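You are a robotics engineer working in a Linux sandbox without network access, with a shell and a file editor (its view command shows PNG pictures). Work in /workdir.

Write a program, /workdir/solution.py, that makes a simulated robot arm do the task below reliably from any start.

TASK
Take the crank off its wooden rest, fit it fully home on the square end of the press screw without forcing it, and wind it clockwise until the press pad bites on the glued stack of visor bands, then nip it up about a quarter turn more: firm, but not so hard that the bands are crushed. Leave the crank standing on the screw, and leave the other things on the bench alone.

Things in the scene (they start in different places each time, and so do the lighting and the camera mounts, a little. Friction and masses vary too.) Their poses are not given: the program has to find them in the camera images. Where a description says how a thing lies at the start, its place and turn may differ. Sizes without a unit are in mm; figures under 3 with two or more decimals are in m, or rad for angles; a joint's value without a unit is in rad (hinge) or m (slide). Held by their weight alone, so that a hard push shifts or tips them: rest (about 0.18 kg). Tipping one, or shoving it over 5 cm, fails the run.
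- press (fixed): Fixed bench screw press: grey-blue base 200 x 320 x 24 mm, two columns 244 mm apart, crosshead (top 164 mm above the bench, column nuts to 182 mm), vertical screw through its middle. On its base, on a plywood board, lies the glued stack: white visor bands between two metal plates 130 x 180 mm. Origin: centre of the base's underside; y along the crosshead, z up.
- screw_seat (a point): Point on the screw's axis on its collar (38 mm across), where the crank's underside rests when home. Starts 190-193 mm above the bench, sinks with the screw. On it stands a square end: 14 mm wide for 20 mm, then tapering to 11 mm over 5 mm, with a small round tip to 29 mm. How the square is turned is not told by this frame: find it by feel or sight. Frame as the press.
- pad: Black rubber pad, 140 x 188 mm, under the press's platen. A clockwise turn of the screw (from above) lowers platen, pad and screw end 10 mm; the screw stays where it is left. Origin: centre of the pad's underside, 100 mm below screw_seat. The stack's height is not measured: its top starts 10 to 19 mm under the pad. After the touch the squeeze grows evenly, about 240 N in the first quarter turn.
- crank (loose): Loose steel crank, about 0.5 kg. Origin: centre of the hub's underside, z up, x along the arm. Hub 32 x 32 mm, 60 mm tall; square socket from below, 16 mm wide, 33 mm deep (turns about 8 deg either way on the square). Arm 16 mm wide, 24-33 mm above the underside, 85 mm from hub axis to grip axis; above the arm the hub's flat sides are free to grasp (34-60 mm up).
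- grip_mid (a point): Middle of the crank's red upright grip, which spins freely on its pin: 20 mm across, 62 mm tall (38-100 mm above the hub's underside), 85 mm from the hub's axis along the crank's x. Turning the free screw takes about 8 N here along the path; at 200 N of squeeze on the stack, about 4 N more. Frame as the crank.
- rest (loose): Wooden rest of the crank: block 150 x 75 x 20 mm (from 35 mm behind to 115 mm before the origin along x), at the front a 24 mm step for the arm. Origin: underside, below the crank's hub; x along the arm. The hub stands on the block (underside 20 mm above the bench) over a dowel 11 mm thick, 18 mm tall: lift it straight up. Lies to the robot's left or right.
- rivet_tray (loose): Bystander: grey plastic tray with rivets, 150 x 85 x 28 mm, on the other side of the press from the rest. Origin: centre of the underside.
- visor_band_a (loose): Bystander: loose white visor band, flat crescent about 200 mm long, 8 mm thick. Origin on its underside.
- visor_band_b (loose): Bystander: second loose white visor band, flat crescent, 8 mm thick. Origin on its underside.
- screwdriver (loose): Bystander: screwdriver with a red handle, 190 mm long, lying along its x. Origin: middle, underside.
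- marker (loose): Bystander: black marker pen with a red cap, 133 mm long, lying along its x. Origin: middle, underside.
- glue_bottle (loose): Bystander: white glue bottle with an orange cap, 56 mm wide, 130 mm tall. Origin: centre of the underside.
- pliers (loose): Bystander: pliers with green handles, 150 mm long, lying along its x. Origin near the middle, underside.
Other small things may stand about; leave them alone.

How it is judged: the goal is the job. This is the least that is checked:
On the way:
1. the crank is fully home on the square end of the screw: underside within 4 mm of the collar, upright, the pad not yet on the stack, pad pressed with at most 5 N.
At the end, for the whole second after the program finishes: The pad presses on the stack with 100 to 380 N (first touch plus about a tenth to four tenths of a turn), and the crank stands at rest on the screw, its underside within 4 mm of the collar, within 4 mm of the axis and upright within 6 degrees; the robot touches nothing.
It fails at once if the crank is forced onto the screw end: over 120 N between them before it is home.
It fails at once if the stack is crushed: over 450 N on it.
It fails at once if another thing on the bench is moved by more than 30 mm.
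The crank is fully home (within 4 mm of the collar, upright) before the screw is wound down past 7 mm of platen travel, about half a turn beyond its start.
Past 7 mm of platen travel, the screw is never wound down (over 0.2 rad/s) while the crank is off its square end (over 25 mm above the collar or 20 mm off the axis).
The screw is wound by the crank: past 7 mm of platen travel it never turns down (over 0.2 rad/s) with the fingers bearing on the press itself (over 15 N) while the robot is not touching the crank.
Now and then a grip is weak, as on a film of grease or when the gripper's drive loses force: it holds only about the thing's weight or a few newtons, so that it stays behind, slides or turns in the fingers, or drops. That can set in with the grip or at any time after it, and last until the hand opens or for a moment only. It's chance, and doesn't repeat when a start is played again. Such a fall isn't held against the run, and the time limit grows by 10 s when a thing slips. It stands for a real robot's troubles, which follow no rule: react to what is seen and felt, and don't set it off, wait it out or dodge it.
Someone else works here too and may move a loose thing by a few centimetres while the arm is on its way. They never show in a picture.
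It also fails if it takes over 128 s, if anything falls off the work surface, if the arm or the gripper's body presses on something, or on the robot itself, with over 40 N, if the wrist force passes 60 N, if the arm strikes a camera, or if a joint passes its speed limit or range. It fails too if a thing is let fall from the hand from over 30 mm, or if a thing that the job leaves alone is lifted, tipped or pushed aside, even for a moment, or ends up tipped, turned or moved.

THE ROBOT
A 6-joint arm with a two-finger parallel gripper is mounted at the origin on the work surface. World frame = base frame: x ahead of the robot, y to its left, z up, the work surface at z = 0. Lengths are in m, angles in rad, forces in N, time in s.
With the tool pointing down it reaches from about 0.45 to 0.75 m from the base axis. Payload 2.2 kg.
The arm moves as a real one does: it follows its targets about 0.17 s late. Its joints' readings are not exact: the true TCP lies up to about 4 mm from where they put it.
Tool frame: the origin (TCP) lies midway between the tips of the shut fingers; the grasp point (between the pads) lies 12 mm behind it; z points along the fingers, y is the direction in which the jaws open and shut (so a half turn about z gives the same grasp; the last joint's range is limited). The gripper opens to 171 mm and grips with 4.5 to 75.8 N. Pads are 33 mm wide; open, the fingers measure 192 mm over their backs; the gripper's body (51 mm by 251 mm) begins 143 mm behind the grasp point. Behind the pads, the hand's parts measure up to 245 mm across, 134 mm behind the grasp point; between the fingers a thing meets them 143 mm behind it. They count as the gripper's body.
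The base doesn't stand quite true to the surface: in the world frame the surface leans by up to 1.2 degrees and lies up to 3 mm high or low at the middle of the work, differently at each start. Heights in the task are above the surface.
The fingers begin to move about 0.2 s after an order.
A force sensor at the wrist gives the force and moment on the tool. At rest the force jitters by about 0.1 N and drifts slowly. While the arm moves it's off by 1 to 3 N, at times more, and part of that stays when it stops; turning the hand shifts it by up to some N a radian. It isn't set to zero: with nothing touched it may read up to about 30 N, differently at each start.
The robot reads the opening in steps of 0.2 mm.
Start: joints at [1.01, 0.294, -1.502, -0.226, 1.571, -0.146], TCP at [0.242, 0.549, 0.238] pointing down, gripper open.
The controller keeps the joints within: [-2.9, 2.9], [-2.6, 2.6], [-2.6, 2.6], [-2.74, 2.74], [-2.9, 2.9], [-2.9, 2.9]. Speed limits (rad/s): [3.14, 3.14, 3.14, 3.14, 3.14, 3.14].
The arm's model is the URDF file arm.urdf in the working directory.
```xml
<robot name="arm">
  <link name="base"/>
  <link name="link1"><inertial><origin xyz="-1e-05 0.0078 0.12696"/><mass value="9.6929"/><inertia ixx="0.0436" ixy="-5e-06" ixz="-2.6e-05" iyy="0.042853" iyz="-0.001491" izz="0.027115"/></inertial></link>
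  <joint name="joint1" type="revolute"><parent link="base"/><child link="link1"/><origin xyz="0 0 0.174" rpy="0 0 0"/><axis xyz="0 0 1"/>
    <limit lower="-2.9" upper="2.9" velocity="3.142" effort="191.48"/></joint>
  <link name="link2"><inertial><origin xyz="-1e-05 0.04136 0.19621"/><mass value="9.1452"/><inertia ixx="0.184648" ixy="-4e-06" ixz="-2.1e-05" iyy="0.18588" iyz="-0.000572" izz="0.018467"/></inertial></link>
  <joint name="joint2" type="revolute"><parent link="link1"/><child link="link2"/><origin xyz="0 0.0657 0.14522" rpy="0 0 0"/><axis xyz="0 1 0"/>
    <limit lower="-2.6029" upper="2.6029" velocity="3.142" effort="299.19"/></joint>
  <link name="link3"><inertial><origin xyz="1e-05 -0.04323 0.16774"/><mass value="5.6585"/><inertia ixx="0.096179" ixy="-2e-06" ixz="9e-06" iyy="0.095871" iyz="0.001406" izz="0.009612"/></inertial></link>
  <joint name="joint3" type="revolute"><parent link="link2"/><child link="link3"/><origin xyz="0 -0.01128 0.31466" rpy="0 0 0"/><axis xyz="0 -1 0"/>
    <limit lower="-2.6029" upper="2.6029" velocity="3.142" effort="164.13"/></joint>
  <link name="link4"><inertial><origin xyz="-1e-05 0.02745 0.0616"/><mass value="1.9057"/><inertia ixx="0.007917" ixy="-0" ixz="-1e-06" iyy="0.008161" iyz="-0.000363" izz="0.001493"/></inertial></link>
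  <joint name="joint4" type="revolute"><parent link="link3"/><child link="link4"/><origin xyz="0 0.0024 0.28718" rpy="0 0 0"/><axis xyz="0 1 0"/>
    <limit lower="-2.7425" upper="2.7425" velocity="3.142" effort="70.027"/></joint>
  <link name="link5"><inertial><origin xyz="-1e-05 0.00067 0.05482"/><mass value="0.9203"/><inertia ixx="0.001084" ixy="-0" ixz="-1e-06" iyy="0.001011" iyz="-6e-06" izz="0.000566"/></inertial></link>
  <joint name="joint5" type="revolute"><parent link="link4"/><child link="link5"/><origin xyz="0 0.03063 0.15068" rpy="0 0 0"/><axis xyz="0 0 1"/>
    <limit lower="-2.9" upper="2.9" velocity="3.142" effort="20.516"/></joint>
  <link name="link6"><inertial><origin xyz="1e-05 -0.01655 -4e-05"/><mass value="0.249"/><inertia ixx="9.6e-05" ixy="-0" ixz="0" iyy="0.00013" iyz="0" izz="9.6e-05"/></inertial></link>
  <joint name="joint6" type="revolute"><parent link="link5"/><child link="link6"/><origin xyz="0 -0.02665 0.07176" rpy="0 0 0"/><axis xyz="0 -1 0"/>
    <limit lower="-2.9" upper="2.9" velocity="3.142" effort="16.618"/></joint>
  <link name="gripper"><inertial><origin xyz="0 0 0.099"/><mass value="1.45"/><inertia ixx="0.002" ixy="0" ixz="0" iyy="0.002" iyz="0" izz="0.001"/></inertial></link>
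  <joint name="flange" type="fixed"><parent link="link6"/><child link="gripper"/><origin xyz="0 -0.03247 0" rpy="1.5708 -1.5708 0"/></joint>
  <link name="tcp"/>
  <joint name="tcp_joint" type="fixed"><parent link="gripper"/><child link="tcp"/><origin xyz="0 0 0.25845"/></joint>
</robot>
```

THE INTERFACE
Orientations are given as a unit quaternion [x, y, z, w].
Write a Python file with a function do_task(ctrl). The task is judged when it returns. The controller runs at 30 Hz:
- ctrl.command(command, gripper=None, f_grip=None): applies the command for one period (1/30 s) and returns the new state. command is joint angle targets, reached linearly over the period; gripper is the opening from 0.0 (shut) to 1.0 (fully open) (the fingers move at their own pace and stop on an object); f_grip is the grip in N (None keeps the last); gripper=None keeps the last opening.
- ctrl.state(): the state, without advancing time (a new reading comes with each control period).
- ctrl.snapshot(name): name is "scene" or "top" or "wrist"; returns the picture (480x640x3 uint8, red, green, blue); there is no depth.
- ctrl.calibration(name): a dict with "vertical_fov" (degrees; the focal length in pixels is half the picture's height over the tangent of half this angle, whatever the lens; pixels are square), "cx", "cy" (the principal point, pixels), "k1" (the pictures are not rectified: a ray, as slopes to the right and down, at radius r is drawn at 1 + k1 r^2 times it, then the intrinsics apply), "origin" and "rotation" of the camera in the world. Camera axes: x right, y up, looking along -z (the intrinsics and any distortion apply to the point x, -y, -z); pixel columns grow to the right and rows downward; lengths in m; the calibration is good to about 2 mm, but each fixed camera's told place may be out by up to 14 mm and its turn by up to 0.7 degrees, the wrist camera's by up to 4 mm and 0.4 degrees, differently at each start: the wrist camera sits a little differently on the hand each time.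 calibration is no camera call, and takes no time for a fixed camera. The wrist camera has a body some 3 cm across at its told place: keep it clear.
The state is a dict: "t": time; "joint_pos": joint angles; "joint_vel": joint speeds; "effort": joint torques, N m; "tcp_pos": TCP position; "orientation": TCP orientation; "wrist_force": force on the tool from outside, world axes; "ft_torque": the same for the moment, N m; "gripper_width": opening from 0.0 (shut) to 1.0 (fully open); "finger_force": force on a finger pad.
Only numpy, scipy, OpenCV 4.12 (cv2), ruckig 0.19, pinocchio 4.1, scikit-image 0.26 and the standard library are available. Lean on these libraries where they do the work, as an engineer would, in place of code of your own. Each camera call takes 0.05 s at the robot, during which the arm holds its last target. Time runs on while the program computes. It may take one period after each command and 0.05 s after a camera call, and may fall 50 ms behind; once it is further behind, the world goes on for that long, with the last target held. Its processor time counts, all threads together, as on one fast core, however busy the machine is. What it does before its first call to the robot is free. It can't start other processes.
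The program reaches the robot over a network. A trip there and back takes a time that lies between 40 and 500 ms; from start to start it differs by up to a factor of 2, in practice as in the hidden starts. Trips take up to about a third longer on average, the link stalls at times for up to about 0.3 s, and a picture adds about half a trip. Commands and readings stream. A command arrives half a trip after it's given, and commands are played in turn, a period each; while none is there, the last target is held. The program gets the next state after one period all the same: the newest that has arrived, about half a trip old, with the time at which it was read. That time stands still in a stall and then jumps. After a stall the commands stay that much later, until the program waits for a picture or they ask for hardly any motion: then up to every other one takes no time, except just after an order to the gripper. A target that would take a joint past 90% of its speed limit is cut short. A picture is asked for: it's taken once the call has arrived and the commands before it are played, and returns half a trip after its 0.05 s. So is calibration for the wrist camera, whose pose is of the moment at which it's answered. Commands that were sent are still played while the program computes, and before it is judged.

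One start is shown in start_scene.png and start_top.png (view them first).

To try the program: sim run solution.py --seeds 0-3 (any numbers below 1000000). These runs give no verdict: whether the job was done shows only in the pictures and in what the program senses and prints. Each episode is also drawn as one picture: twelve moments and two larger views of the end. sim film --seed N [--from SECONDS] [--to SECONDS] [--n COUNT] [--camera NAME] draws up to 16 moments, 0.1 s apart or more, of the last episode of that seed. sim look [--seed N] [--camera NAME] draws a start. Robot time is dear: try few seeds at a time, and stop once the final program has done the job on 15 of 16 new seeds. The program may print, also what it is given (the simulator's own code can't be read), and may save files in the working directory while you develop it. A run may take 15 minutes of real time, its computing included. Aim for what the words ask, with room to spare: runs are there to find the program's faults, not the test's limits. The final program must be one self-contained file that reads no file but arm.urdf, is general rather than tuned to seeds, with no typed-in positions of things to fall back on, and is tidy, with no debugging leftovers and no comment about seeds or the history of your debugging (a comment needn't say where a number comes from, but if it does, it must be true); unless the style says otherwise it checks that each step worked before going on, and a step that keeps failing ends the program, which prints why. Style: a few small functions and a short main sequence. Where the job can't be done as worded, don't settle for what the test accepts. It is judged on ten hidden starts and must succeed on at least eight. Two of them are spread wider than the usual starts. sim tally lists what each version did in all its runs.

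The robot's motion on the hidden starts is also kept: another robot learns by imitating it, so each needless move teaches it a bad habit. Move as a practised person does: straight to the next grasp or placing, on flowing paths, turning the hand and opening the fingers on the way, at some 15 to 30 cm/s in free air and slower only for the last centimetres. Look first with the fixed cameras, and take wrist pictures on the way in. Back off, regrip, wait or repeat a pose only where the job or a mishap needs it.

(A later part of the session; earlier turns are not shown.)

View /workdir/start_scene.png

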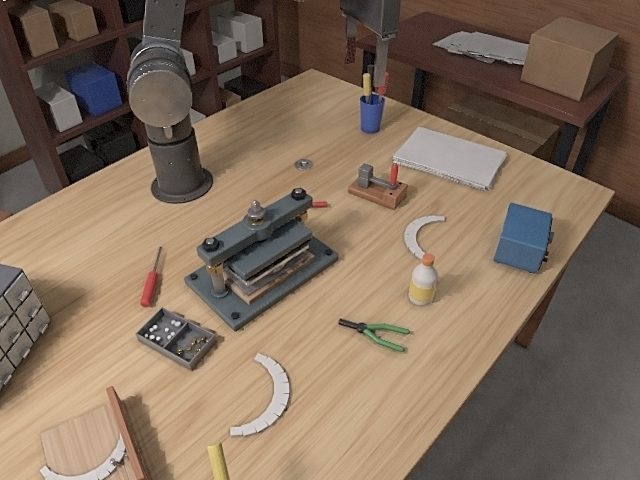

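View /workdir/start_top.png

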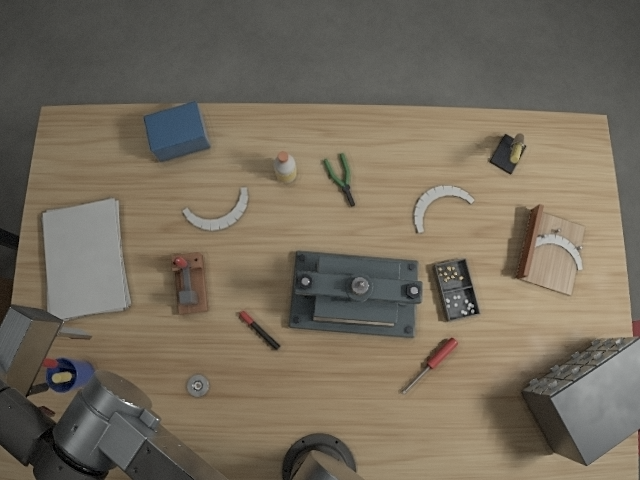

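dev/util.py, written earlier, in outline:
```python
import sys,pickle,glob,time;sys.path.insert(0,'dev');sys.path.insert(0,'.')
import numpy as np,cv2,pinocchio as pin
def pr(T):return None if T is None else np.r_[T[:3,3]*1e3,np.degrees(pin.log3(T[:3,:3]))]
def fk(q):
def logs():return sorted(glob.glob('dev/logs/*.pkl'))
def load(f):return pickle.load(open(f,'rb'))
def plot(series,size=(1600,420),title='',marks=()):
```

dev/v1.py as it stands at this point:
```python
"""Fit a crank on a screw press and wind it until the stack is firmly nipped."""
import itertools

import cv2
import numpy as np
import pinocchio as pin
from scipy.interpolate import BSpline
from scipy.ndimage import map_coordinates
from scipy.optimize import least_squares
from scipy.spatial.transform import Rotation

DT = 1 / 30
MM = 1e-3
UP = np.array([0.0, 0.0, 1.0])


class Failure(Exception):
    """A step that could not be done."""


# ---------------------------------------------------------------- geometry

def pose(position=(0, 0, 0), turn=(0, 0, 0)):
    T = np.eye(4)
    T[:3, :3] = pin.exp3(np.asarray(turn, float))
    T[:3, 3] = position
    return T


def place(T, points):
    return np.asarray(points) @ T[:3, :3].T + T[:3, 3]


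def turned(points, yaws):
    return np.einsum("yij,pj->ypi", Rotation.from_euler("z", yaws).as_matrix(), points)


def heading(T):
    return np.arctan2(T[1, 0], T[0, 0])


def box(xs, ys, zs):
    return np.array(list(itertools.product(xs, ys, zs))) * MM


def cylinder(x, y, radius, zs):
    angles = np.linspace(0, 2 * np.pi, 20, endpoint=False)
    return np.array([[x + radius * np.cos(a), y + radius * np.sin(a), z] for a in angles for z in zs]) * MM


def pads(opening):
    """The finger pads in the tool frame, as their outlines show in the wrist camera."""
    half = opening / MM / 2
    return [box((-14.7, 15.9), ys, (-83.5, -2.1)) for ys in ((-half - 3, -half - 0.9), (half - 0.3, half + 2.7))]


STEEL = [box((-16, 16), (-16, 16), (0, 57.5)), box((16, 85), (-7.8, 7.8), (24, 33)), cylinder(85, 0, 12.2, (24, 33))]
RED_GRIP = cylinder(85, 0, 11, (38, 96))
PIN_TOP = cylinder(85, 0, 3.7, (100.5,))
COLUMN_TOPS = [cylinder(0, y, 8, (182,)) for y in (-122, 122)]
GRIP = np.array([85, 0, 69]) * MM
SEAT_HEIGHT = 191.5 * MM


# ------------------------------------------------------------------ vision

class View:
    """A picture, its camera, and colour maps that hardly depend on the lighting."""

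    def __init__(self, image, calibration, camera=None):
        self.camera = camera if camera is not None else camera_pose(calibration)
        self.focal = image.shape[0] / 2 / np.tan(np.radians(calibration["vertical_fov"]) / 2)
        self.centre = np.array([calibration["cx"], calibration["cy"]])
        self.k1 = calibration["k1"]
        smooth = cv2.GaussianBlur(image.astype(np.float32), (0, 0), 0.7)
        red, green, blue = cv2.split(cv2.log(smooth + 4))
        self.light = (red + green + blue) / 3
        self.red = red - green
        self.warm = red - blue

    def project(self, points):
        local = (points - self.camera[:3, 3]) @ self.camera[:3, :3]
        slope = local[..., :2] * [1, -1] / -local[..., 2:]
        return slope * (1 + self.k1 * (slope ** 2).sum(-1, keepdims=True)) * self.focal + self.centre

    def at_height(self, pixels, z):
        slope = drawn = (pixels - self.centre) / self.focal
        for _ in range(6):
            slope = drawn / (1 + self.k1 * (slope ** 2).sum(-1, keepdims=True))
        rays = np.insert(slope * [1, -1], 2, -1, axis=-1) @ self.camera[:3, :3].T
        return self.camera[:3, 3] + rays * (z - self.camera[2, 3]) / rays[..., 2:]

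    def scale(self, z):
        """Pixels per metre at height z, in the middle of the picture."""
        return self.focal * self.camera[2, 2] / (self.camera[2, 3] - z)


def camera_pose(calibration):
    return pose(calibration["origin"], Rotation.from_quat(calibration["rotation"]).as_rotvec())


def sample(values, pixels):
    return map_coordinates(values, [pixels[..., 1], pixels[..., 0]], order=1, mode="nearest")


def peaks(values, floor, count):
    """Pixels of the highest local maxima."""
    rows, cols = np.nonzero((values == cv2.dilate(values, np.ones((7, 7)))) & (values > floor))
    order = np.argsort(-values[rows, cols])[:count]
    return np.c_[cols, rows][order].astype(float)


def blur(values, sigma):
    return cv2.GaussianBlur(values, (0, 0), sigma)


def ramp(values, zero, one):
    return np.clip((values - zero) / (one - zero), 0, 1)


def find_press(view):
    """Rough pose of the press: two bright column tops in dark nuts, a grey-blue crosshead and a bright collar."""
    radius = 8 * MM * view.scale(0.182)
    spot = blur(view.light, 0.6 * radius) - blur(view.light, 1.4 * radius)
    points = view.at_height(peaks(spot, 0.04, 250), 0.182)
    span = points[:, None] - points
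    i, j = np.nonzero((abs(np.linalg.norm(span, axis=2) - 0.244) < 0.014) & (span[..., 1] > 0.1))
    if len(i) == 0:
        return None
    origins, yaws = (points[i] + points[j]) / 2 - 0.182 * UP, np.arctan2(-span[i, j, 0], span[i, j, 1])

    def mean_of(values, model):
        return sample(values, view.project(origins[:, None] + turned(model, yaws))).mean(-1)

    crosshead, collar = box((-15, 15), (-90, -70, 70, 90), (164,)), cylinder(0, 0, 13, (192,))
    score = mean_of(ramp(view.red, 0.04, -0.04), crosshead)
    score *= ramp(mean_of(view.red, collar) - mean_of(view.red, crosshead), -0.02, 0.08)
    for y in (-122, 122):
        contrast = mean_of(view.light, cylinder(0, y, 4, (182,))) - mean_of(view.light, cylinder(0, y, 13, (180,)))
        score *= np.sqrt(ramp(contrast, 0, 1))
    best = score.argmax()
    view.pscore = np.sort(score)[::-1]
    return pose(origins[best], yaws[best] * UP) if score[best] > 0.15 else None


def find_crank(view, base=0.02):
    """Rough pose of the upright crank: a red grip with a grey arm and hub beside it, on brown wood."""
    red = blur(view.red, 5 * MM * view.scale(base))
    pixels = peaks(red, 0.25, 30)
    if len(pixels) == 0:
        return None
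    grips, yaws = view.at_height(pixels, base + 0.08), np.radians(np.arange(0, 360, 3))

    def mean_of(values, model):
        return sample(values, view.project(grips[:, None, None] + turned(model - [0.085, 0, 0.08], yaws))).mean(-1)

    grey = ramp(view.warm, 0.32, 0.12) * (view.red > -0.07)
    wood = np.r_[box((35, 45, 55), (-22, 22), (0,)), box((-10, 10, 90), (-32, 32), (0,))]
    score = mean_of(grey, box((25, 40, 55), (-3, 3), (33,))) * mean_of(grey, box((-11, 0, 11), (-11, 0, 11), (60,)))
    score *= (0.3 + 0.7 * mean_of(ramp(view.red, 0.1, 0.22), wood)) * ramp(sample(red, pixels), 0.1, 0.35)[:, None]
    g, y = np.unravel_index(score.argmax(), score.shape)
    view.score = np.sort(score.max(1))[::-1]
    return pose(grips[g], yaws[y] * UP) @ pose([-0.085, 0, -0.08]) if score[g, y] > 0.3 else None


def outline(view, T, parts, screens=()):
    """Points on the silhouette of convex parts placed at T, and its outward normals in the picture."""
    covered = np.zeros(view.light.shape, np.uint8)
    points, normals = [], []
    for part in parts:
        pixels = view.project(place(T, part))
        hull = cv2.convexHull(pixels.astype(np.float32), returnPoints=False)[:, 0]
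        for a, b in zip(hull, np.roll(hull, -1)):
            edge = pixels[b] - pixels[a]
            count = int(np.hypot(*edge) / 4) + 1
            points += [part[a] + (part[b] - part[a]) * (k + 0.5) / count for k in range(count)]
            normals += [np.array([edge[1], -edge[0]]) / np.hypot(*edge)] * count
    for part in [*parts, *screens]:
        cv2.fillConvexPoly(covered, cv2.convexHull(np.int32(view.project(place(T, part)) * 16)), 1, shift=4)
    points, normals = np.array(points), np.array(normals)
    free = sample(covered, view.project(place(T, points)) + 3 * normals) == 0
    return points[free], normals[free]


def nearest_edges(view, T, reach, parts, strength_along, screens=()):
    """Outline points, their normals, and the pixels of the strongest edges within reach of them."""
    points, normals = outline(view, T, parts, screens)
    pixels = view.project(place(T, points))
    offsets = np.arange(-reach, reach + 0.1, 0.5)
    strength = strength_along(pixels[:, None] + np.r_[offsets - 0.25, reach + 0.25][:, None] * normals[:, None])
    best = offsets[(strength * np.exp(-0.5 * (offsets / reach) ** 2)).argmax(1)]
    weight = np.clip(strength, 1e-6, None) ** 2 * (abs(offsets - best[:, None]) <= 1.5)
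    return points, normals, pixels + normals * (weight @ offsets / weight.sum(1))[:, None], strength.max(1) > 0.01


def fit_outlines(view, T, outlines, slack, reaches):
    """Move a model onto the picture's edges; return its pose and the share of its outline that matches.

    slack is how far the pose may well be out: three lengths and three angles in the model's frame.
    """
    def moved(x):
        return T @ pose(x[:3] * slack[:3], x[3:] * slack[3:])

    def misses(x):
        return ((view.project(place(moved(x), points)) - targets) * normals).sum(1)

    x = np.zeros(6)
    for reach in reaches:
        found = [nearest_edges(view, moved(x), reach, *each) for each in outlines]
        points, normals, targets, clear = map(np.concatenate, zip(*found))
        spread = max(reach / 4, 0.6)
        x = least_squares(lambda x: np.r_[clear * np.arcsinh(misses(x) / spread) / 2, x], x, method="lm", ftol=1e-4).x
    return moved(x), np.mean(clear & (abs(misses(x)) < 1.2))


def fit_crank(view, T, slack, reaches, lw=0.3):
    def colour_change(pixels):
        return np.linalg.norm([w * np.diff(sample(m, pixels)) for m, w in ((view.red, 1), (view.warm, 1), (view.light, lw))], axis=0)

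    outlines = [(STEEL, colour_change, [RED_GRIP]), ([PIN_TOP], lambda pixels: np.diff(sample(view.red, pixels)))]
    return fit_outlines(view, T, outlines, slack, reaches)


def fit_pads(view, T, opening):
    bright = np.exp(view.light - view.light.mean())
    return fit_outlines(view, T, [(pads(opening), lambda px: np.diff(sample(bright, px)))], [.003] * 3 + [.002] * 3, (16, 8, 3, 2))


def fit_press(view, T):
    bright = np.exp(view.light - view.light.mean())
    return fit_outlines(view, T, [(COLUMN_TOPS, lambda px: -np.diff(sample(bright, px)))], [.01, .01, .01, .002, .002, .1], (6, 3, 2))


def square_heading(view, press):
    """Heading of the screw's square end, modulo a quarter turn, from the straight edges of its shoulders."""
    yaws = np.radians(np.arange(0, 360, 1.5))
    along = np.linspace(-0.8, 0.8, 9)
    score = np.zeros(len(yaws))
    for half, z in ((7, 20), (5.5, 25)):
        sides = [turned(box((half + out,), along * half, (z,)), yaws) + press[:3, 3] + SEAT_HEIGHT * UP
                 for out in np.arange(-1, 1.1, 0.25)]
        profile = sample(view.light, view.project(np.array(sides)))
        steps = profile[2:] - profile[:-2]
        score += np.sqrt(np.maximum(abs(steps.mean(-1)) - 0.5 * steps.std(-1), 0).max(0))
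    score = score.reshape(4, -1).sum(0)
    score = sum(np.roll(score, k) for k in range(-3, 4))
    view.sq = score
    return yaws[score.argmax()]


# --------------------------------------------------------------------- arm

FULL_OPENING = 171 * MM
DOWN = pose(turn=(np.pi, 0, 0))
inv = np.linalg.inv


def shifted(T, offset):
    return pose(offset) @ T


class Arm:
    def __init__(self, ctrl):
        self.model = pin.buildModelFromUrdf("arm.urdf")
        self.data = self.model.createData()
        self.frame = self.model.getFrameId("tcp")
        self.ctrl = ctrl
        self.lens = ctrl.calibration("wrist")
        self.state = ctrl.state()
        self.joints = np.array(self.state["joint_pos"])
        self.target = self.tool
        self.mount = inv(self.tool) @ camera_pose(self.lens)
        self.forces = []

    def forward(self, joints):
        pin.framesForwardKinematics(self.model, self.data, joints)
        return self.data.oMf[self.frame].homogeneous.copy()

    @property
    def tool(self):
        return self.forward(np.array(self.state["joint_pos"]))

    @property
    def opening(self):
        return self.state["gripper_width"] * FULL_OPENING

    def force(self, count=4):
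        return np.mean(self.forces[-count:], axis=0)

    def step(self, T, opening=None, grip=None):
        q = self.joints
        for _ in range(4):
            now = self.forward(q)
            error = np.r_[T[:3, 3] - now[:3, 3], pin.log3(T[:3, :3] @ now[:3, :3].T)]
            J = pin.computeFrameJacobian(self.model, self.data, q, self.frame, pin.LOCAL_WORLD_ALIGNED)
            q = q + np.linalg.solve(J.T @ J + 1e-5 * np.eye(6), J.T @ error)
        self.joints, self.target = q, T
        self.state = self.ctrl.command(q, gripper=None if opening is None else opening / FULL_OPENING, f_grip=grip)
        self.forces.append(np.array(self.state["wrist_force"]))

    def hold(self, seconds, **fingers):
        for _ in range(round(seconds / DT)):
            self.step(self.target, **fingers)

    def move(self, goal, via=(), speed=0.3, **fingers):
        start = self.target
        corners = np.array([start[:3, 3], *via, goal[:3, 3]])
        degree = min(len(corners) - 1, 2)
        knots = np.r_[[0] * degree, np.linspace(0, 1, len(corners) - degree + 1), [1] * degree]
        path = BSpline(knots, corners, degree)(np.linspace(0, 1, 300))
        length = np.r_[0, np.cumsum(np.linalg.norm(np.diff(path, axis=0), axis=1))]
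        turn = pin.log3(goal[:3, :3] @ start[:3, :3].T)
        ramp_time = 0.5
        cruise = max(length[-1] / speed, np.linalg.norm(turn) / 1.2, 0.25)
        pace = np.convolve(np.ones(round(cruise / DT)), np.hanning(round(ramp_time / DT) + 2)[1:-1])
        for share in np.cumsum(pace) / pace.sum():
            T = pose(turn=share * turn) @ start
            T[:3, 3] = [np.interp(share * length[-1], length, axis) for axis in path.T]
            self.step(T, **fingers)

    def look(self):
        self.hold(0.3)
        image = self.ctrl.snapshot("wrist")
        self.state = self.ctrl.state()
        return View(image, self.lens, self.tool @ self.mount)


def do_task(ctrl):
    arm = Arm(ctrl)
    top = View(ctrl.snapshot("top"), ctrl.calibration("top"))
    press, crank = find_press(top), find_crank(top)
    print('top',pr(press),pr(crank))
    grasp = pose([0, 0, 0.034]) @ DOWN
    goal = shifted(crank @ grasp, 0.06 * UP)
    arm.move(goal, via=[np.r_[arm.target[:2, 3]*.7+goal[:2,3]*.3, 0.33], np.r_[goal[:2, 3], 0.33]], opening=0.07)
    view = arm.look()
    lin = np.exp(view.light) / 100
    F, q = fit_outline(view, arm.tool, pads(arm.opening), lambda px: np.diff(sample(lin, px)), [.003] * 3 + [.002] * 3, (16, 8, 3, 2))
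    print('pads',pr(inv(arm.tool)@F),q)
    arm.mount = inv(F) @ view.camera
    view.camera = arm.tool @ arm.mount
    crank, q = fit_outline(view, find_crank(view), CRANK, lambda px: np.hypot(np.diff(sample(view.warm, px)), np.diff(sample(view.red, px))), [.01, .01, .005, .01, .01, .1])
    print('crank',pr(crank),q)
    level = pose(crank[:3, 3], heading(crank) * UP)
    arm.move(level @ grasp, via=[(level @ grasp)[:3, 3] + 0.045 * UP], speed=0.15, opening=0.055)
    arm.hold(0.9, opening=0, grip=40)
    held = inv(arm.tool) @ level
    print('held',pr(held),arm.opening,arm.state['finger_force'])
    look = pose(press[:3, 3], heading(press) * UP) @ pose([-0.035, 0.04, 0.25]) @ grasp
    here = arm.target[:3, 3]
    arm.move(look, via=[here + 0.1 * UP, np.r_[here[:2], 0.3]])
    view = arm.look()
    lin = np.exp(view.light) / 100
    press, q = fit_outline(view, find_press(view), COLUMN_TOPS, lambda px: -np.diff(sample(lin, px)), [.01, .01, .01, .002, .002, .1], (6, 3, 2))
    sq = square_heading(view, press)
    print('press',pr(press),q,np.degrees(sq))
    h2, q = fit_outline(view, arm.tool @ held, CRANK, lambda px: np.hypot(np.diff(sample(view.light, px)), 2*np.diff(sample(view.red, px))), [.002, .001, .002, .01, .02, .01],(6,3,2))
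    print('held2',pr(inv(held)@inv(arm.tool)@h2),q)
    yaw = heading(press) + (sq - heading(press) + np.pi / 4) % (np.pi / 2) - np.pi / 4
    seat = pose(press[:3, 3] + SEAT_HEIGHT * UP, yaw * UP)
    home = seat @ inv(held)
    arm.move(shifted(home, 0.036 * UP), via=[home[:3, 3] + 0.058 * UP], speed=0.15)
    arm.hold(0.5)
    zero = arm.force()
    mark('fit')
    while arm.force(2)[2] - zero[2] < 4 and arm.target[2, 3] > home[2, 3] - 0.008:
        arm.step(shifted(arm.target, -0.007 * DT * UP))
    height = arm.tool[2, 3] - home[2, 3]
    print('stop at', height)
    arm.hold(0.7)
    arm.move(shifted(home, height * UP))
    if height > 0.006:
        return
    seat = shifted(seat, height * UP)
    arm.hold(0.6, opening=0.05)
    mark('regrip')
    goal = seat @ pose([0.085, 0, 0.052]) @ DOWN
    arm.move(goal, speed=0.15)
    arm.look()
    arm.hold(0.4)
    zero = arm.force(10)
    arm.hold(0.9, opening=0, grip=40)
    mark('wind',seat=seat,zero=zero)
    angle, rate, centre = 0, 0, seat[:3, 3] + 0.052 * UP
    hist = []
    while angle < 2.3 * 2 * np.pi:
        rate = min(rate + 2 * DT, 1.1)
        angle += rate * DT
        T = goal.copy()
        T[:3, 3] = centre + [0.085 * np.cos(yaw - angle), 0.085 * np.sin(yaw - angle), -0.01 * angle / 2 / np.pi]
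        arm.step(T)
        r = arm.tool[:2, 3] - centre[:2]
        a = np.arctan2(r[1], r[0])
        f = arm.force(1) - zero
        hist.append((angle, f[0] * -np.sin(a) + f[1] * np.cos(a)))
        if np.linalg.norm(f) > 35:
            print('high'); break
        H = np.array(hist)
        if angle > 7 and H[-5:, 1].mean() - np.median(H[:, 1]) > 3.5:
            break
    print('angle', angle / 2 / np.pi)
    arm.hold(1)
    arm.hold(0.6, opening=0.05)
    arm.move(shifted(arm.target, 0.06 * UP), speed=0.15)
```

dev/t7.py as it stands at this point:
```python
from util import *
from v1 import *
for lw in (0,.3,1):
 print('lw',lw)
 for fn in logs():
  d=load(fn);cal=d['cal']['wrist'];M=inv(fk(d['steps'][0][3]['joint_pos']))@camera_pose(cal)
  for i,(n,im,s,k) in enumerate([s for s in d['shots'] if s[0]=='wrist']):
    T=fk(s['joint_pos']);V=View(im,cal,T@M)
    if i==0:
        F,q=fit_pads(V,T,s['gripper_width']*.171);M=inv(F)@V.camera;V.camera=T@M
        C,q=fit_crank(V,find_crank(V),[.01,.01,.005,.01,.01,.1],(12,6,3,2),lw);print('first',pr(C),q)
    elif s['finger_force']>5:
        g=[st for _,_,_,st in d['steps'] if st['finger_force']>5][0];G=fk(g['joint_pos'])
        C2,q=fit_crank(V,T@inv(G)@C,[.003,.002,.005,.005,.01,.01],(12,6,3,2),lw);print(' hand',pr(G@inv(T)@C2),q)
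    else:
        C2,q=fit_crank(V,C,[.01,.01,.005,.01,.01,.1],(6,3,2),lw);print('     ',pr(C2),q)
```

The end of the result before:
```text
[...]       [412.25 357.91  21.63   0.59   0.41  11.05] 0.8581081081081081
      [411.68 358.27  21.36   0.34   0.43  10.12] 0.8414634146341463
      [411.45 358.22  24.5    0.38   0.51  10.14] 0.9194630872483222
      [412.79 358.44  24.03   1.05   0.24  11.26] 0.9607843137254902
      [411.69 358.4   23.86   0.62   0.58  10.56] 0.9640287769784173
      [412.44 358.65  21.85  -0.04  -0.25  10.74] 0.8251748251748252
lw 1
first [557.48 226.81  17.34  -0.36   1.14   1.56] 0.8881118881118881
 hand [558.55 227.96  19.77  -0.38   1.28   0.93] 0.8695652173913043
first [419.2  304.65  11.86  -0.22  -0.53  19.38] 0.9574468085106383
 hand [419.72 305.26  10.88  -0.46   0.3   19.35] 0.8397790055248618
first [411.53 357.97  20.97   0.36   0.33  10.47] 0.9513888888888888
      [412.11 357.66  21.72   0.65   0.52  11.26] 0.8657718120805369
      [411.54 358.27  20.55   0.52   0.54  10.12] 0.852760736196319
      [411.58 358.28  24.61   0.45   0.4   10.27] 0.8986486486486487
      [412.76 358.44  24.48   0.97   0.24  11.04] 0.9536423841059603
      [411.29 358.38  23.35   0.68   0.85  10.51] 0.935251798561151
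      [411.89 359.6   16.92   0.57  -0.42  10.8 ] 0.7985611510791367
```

```bash
cd /workdir; sed -i 's/(0, 57.5))/(0, 56.5))/; s/3.7, (100.5,)/3.7, (100,)/; s/for lw in (0,.3,1)/for lw in (.5,)/' dev/v1.py dev/t7.py; sed -i 's/lw=0.3/lw=0.5/' dev/v1.py; python dev/t7.py
python - <<'E'
import re
s=open('dev/v1.py').read()
L=s.split('\n');out=[]
for l in L:
    if 'lin = np.exp' in l:continue
    if 'F, q = fit_outline(' in l:l='    F, q = fit_pads(view, arm.tool, arm.opening)'
    if 'crank, q = fit_outline(' in l:l='    crank, q = fit_crank(view, find_crank(view), [.01, .01, .005, .01, .01, .1], (12, 6, 3, 2))'
    if 'press, q = fit_outline(' in l:l='    press, q = fit_press(view, find_press(view))'
    if 'h2, q = fit_outline(' in l:l='    h2, q = fit_crank(view, arm.tool @ held, [.003, .002, .005, .005, .01, .01], (12, 6, 3, 2)); mark("held", held=held, h2=inv(arm.tool)@h2, press=press, sq=sq)'
    out.append(l)
    if "print('held2'" in l:out.append('    held = held @ pose((inv(held)@inv(arm.tool)@h2)[:3,3])')
open('dev/v1.py','w').write('\n'.join(out))
E
cat dev/v1.py dev/hook.py > dev/try1.py; sim run dev/try1.py --seeds 3-5
```

```text
lw 0.5
first [557.41 226.72  17.22  -0.5    1.22   1.52] 0.8698630136986302
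 hand [558.59 227.92  20.43  -0.44   1.23   0.88] 0.8913043478260869
first [419.36 304.55  12.49  -0.24  -0.59  19.41] 0.9361702127659575
 hand [419.67 305.26  11.6   -0.49   0.3   19.28] 0.8461538461538461
first [411.63 357.93  21.7    0.33   0.27  10.45] 0.958041958041958
      [412.42 357.78  22.85   0.63   0.3   11.11] 0.8986486486486487
      [411.74 358.24  21.87   0.32   0.42  10.06] 0.8475609756097561
      [411.48 358.33  25.34   0.44   0.44  10.21] 0.9328859060402684
      [412.83 358.27  24.96   0.83   0.21  10.98] 0.9668874172185431
      [411.62 358.49  24.71   0.68   0.6   10.61] 0.9568345323741008
      [412.43 359.23  19.19   0.45  -0.72  10.76] 0.8
seed 3: ran (32.52 s, 0.06 s of it while the program computed)
  peaks (forces smoothed over 0.04 s; joint_speed as a share of its limit): {'wrist_N': 42.67, 'joint_speed': 0.36}
  printed:
    top [532.02 -16.73  -0.     0.    -0.    -6.84] [417.  296.3  20.    0.    0.   18. ]
    pads [-0.49  0.25 -1.67  0.09  0.03  0.05] 0.9209039548022598
    crank [419.36 304.55  12.49  -0.24  -0.59  19.41] 0.9361702127659575
    held [ -0.45   0.14  34.5  179.99   0.01   0.11] 0.031835806790339524 39.99979376792908
    press [528.89  -8.85  -4.91   0.    -0.    -6.99] 1.0 16.5
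    held2 [ 0.95 -0.08  1.94 -0.39 -0.58 -0.08] 0.8222222222222222
    stop at -0.0011793863350370581
    angle 1.3786354848271365
    dev/logs/1799217794566.pkl
seed 4: ran (35.53 s, 0.06 s of it while the program computed)
  peaks (forces smoothed over 0.04 s; joint_speed as a share of its limit): {'wrist_N': 38.7, 'joint_speed': 0.31}
  printed:
    top [538.53 -16.39  -0.     0.    -0.    -5.49] [545.82 225.74  20.     0.     0.     0.  ]
    pads [ 0.07  0.44  3.08  0.01 -0.   -0.05] 0.8837209302325582
    crank [557.4  226.72  17.23  -0.49   1.22   1.53] 0.875
    held [  -0.49   -0.04   34.64 -179.99    0.     -0.12] 0.031835806790339524 39.98482870363432
    press [547.48 -19.     1.52   0.     0.    -5.37] 1.0 58.5
    held2 [ 1.05 -0.12  3.08 -0.45  1.16 -0.13] 0.88
    stop at 0.00017311225452448786
    angle 1.8279829408232593
    dev/logs/1799217799292.pkl
seed 5: ran (36.33 s, 0.11 s of it while the program computed)
  peaks (forces smoothed over 0.04 s; joint_speed as a share of its limit): {'wrist_N': 24.34, 'joint_speed': 0.34}
  printed:
    top [631.98   4.94  -0.     0.    -0.    -5.85] [410.42 358.61  20.     0.     0.     6.  ]
    pads [ 2.29  1.37  1.72 -0.04  0.01  0.11] 0.9005847953216374
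    crank [411.64 357.92  21.7    0.33   0.27  10.45] 0.958041958041958
    held [ -0.5    0.22  34.63 179.97   0.     0.12] 0.031835806790339524 39.82244789600372
    press [634.06   5.53  -3.58   0.     0.    -5.29] 1.0 81.0
    held2 [ 0.95  0.45  2.35  0.2   0.19 -0.11] 0.8342857142857143
    stop at 0.0020919326868733545
    angle 2.0905885969248894
    dev/logs/1799217798661.pkl
seed 3 drawn, picture: /workdir/pics/film_12_3.png
seed 4 drawn, picture: /workdir/pics/film_12_4.png
seed 5 drawn, picture: /workdir/pics/film_12_5.png
3 run
```

```bash
cd /workdir; cat > dev/t8.py <<'E'
from util import *
ims=[]
for fn in logs()[-3:]:
    d=load(fn);S=[s[3] for s in d['steps']];mk={n:(i,k) for n,i,k in d['marks']}
    t=np.array([s['t'] for s in S]);F=np.array([s['wrist_force'] for s in S]);Mo=np.array([s['ft_torque'] for s in S]);P=np.array([s['tcp_pos'] for s in S]);C=np.array([fk(s[0])[:3,3] for s in d['steps']])
    w,k=mk['wind'];f=mk['fit'][0]
    A=plot([(t[:w],F[:w,j]-F[0,j]) for j in range(3)]+[(t[:w],(Mo[:w,j]-Mo[0,j])*10) for j in range(3)],(1000,450),fn,[t[f]])
    r=P[w:,:2]-k['seat'][:2,3];a=np.unwrap(np.arctan2(r[:,1],r[:,0]));G=F[w:]-k['zero'];tu=(a[0]-a)/2/np.pi
    B=plot([(tu,-G[:,0]*np.sin(a)+G[:,1]*np.cos(a)),(tu,G[:,0]*np.cos(a)+G[:,1]*np.sin(a)),(tu,G[:,2]),(tu,(np.hypot(*r.T)-.085)*1e3)],(1000,450),'tan rad z  r-85')
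    ims.append(np.hstack([A,B]))
    e=mk['regrip'][0]
    for i in range(e-75,e-30,3):print(round(t[i],2),round(C[i,2]*1e3,2),round(P[i,2]*1e3,2),F[i]-F[f],Mo[i]-Mo[f])
    print()
cv2.imwrite('z.png',np.vstack(ims))
E
python dev/t8.py
```

View /workdir/z.png

View /workdir/pics/film_12_3.png

```text
14.82 217.59 220.47 [-3.57 -0.61  0.71] [-0.35  1.12 -0.03]
14.92 216.89 219.78 [-3.7  -0.87  0.63] [-0.34  1.13 -0.02]
15.02 216.19 219.07 [-3.7  -0.9   0.42] [-0.35  1.13 -0.02]
15.12 215.49 218.44 [-3.24 -0.72  0.8 ] [-0.33  1.13 -0.02]
15.22 214.79 217.99 [-7.03 -0.45  4.67] [-0.13  2.15 -0.03]
15.32 214.56 217.96 [-13.41   0.29  12.18] [ 0.11  4.13 -0.06]
15.42 214.56 217.94 [-18.78   0.97  18.5 ] [ 0.35  5.85 -0.08]
15.52 214.56 217.91 [-23.95   1.14  24.42] [ 0.56  7.45 -0.12]
15.62 214.56 217.89 [-29.22   1.68  30.59] [ 0.78  9.04 -0.11]
15.72 214.56 217.89 [-30.84   1.64  31.99] [ 0.83  9.48 -0.1 ]
15.82 214.56 217.89 [-31.45   1.69  32.81] [ 0.84  9.71 -0.1 ]
15.92 214.56 217.89 [-31.71   1.87  32.86] [ 0.87  9.75 -0.11]
16.02 214.57 217.88 [-31.99   1.76  32.94] [ 0.87  9.78 -0.1 ]
16.12 214.74 217.88 [-31.62   1.83  33.04] [ 0.87  9.78 -0.11]
16.21 215.3 217.88 [-31.76   1.82  32.99] [ 0.88  9.79 -0.11]

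14.55 221.19 224.15 [-0.   -1.08  0.33] [-0.41  0.04 -0.  ]
14.66 220.49 223.39 [ 0.06 -0.97  0.15] [-0.4   0.04  0.  ]
14.76 219.79 222.69 [ 0.15 -1.    0.17] [-0.4   0.04  0.  ]
14.85 219.09 222.32 [-0.3  -1.22  0.9 ] [-0.37  0.17 -0.01]
14.95 218.39 222.29 [-0.98 -1.22  3.69] [-0.35  0.47  0.01]
15.06 218.16 222.26 [-3.03 -0.85  8.06] [-0.3   1.03  0.02]
15.16 218.16 222.21 [-6.89 -0.86 13.79] [-0.19  2.28  0.02]
15.26 218.16 222.18 [-10.82  -0.78  17.92] [-0.1   3.45  0.01]
15.36 218.16 222.15 [-13.64  -0.69  21.59] [-0.03  4.38  0.01]
15.46 218.16 222.15 [-14.9   -0.63  22.64] [-0.    4.73  0.01]
15.56 218.16 222.14 [-15.38  -0.43  23.14] [-0.    4.89  0.  ]
15.66 218.16 222.14 [-14.84  -0.61  22.43] [0.01 4.7  0.  ]
15.76 218.17 222.14 [-15.13  -0.46  22.53] [0.01 4.74 0.  ]
15.84 218.38 222.14 [-14.89  -0.61  22.75] [-0.01  4.73  0.  ]
15.96 219.06 222.14 [-15.02  -0.63  22.71] [ 0.    4.73 -0.01]

15.1 224.18 227.42 [-0.57  4.67  0.91] [ 1.35  0.15 -0.02]
15.2 223.48 226.72 [-0.45  4.5   0.99] [ 1.41  0.2  -0.03]
15.3 222.78 226.02 [-0.49  5.28  0.94] [ 1.46  0.23 -0.02]
15.4 222.08 225.31 [-0.68  4.74  1.15] [ 1.52  0.29 -0.03]
15.49 221.38 224.76 [-3.35  6.19  4.93] [ 1.7   1.09 -0.05]
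15.6 221.14 224.73 [-8.27  6.99  9.92] [ 1.93  2.53 -0.06]
15.7 221.14 224.69 [-13.06   7.91  15.36] [ 2.17  4.   -0.07]
15.8 221.14 224.66 [-17.89   9.06  20.88] [ 2.41  5.49 -0.11]
15.9 221.14 224.63 [-22.7    9.8   26.68] [ 2.66  6.99 -0.13]
16.0 221.14 224.62 [-24.26  10.01  28.07] [ 2.68  7.35 -0.17]
16.1 221.14 224.61 [-26.02  10.47  30.22] [ 2.77  7.91 -0.18]
16.19 221.14 224.61 [-26.11  10.54  30.47] [ 2.78  8.01 -0.18]
16.29 221.15 224.61 [-26.47  10.54  30.61] [ 2.81  8.04 -0.17]
16.4 221.33 224.61 [-26.25  10.74  30.89] [ 2.81  8.06 -0.18]
16.5 221.93 224.6 [-26.21  10.93  30.71] [ 2.8   8.06 -0.18]
```

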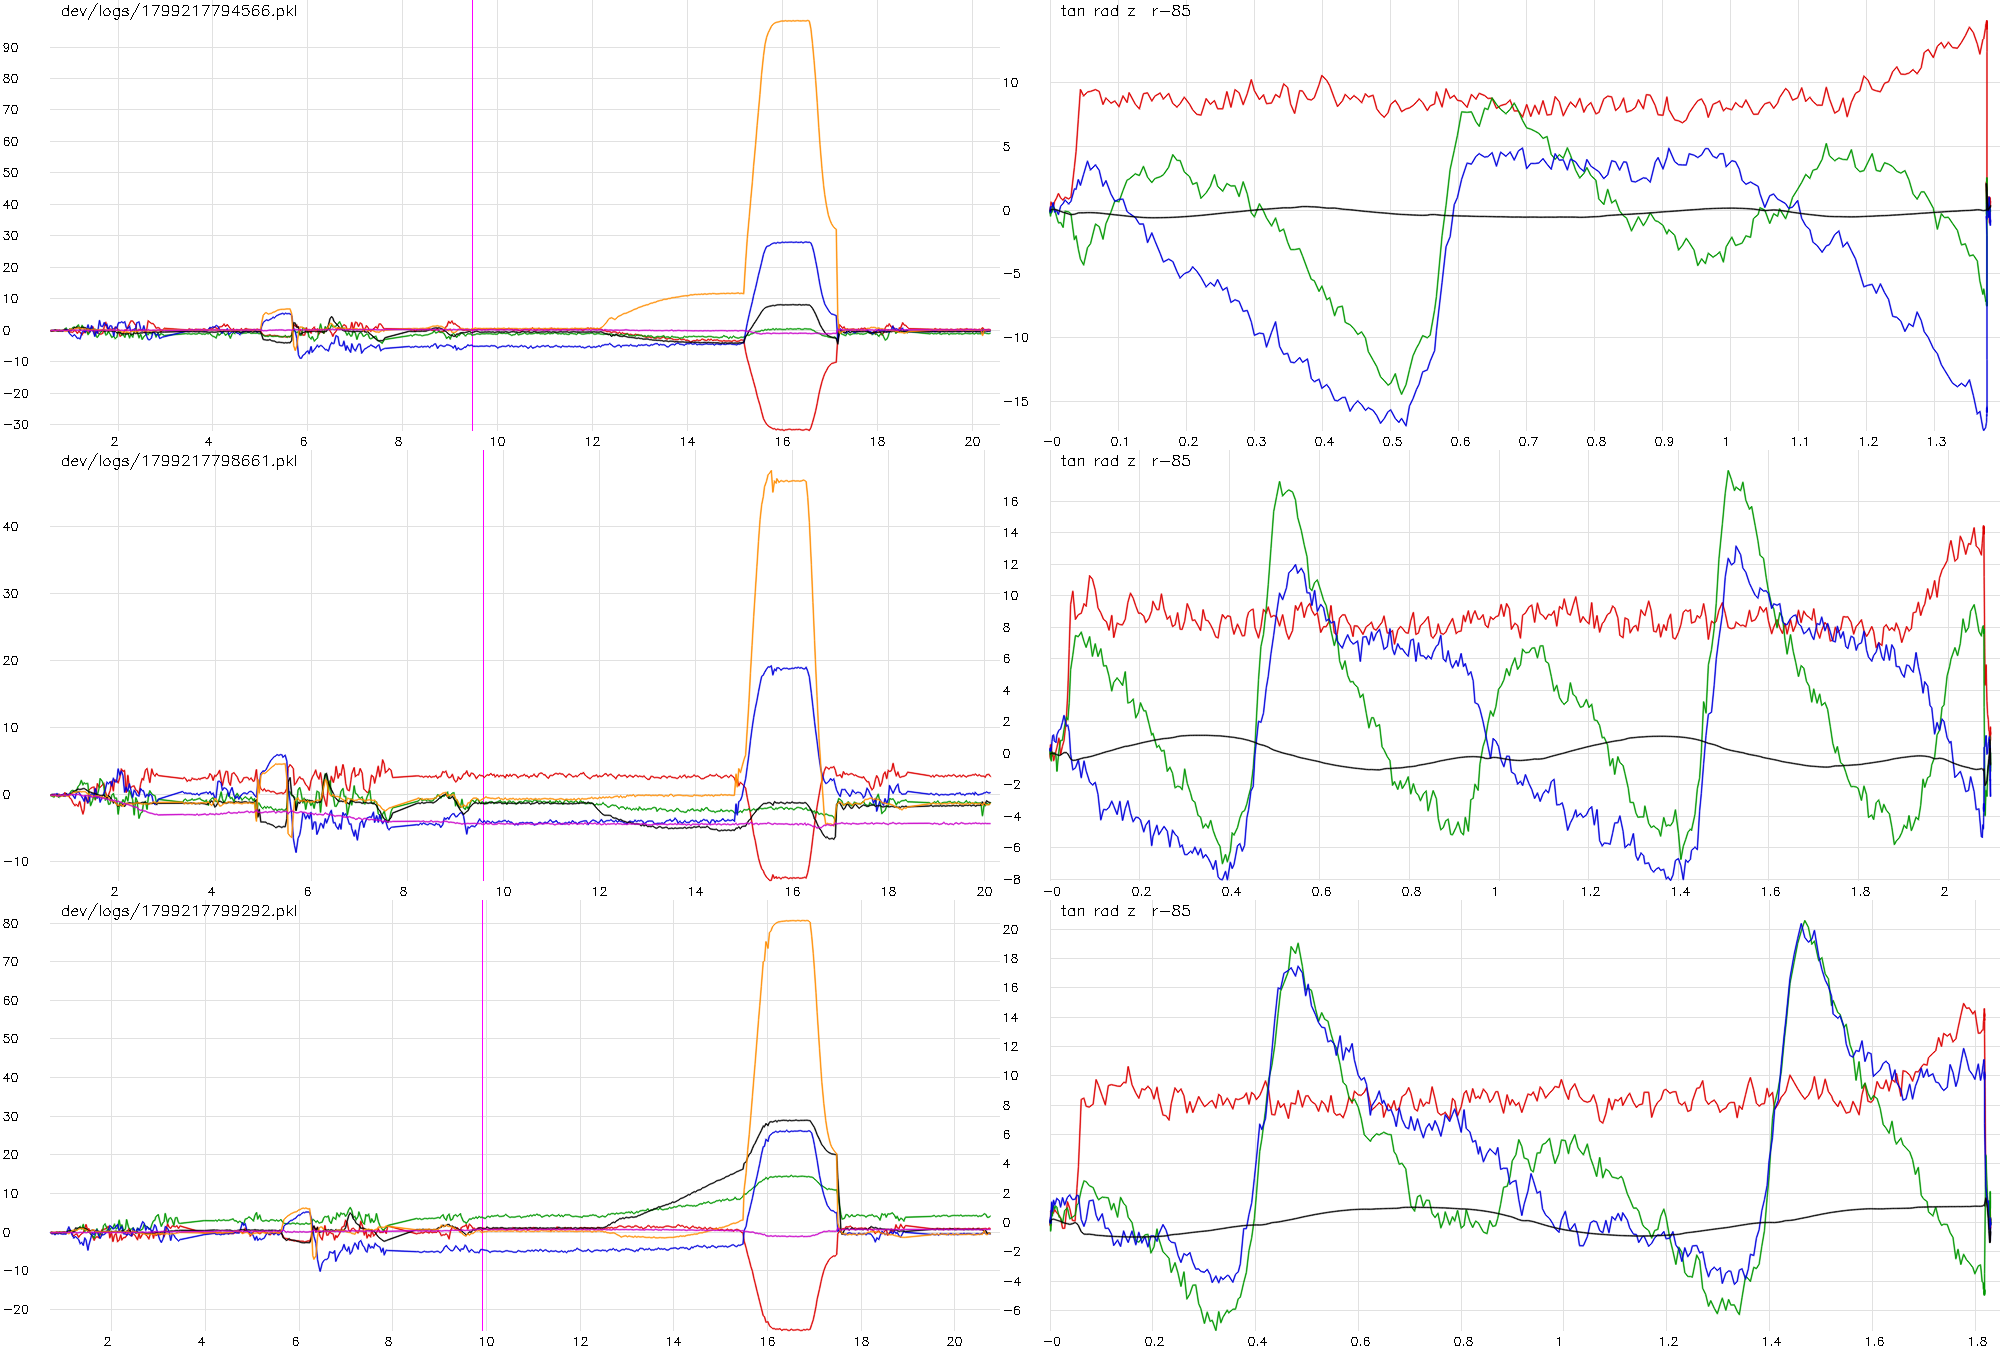

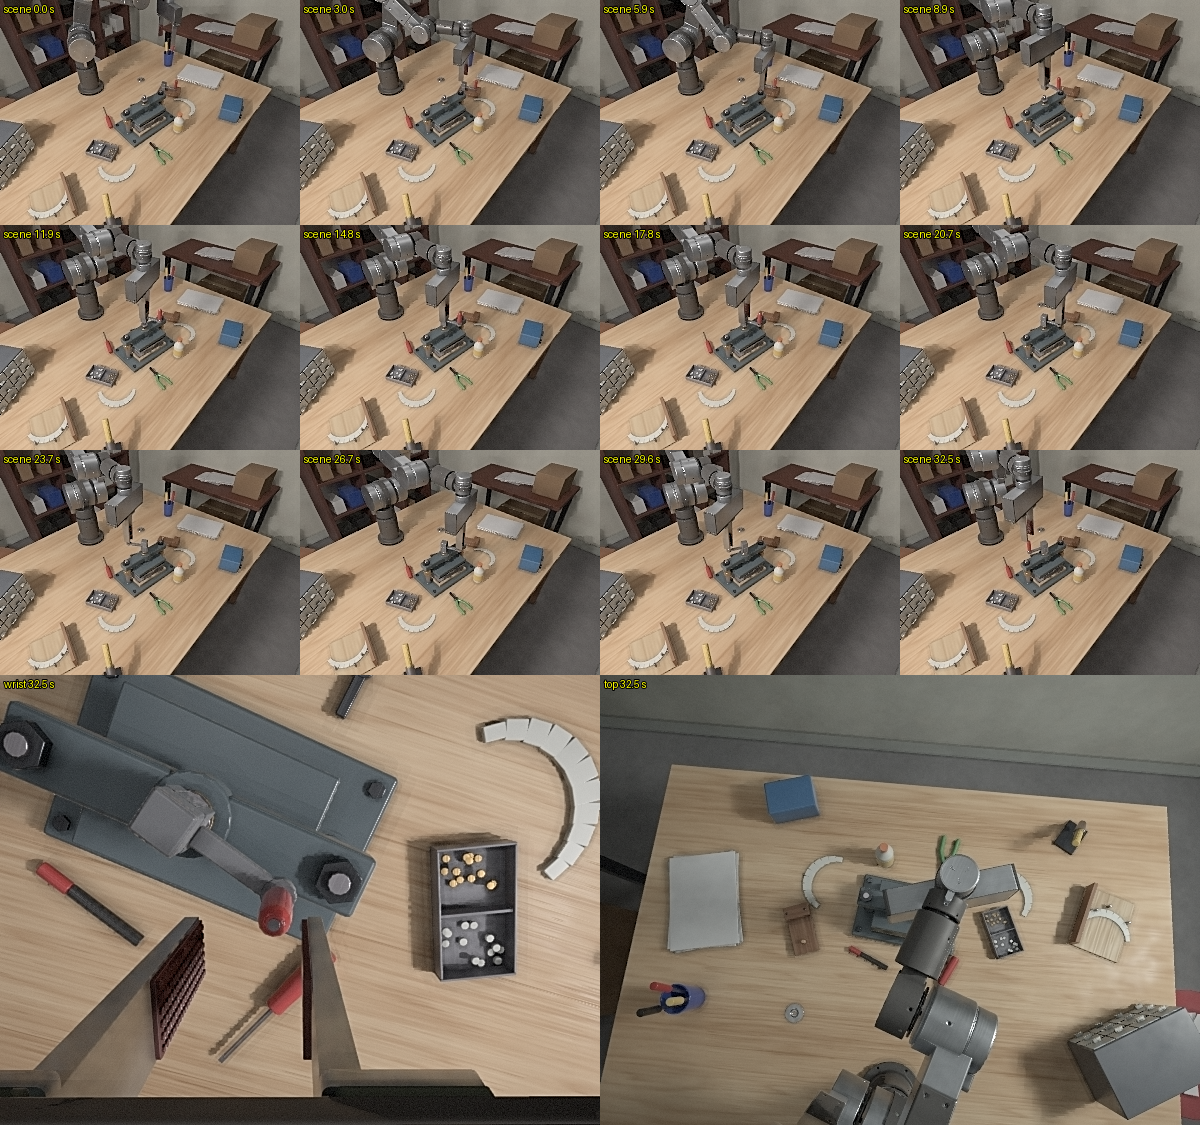

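```bash
cd /workdir; cat > dev/t9.py <<'E'
from util import *
ims=[]
for fn in logs()[-3:]:
    d=load(fn);S=[s[3] for s in d['steps']];mk={n:(i,k) for n,i,k in d['marks']}
    t=np.array([s['t'] for s in S]);F=np.array([s['wrist_force'] for s in S]);Mo=np.array([s['ft_torque'] for s in S]);P=np.array([s['tcp_pos'] for s in S]);C=np.array([fk(s[0])[:3,3] for s in d['steps']])
    w,k=mk['wind'];M0=Mo[w-38:w-28].mean(0)
    r=P[w:,:2]-k['seat'][:2,3];a=np.unwrap(np.arctan2(r[:,1],r[:,0]));G=F[w:]-k['zero'];tu=(a[0]-a)/2/np.pi;H=Mo[w:]-M0
    ft=-G[:,0]*np.sin(a)+G[:,1]*np.cos(a);mr=(H[:,0]*np.cos(a)+H[:,1]*np.sin(a))/.28
    sel=tu>tu.max()-.45
    A=plot([(tu[sel],ft[sel]),(tu[sel],mr[sel]),(tu[sel],H[sel,2]/.085)],(1000,450),fn)
    B=plot([(t[w:][sel],ft[sel]),(t[w:][sel],mr[sel]),(t[w:][sel],(tu[sel]-tu[sel][0])*20)],(1000,450),'time')
    ims.append(np.hstack([A,B]))
cv2.imwrite('z.png',np.vstack(ims))
E
python dev/t9.py
```

View /workdir/z.png

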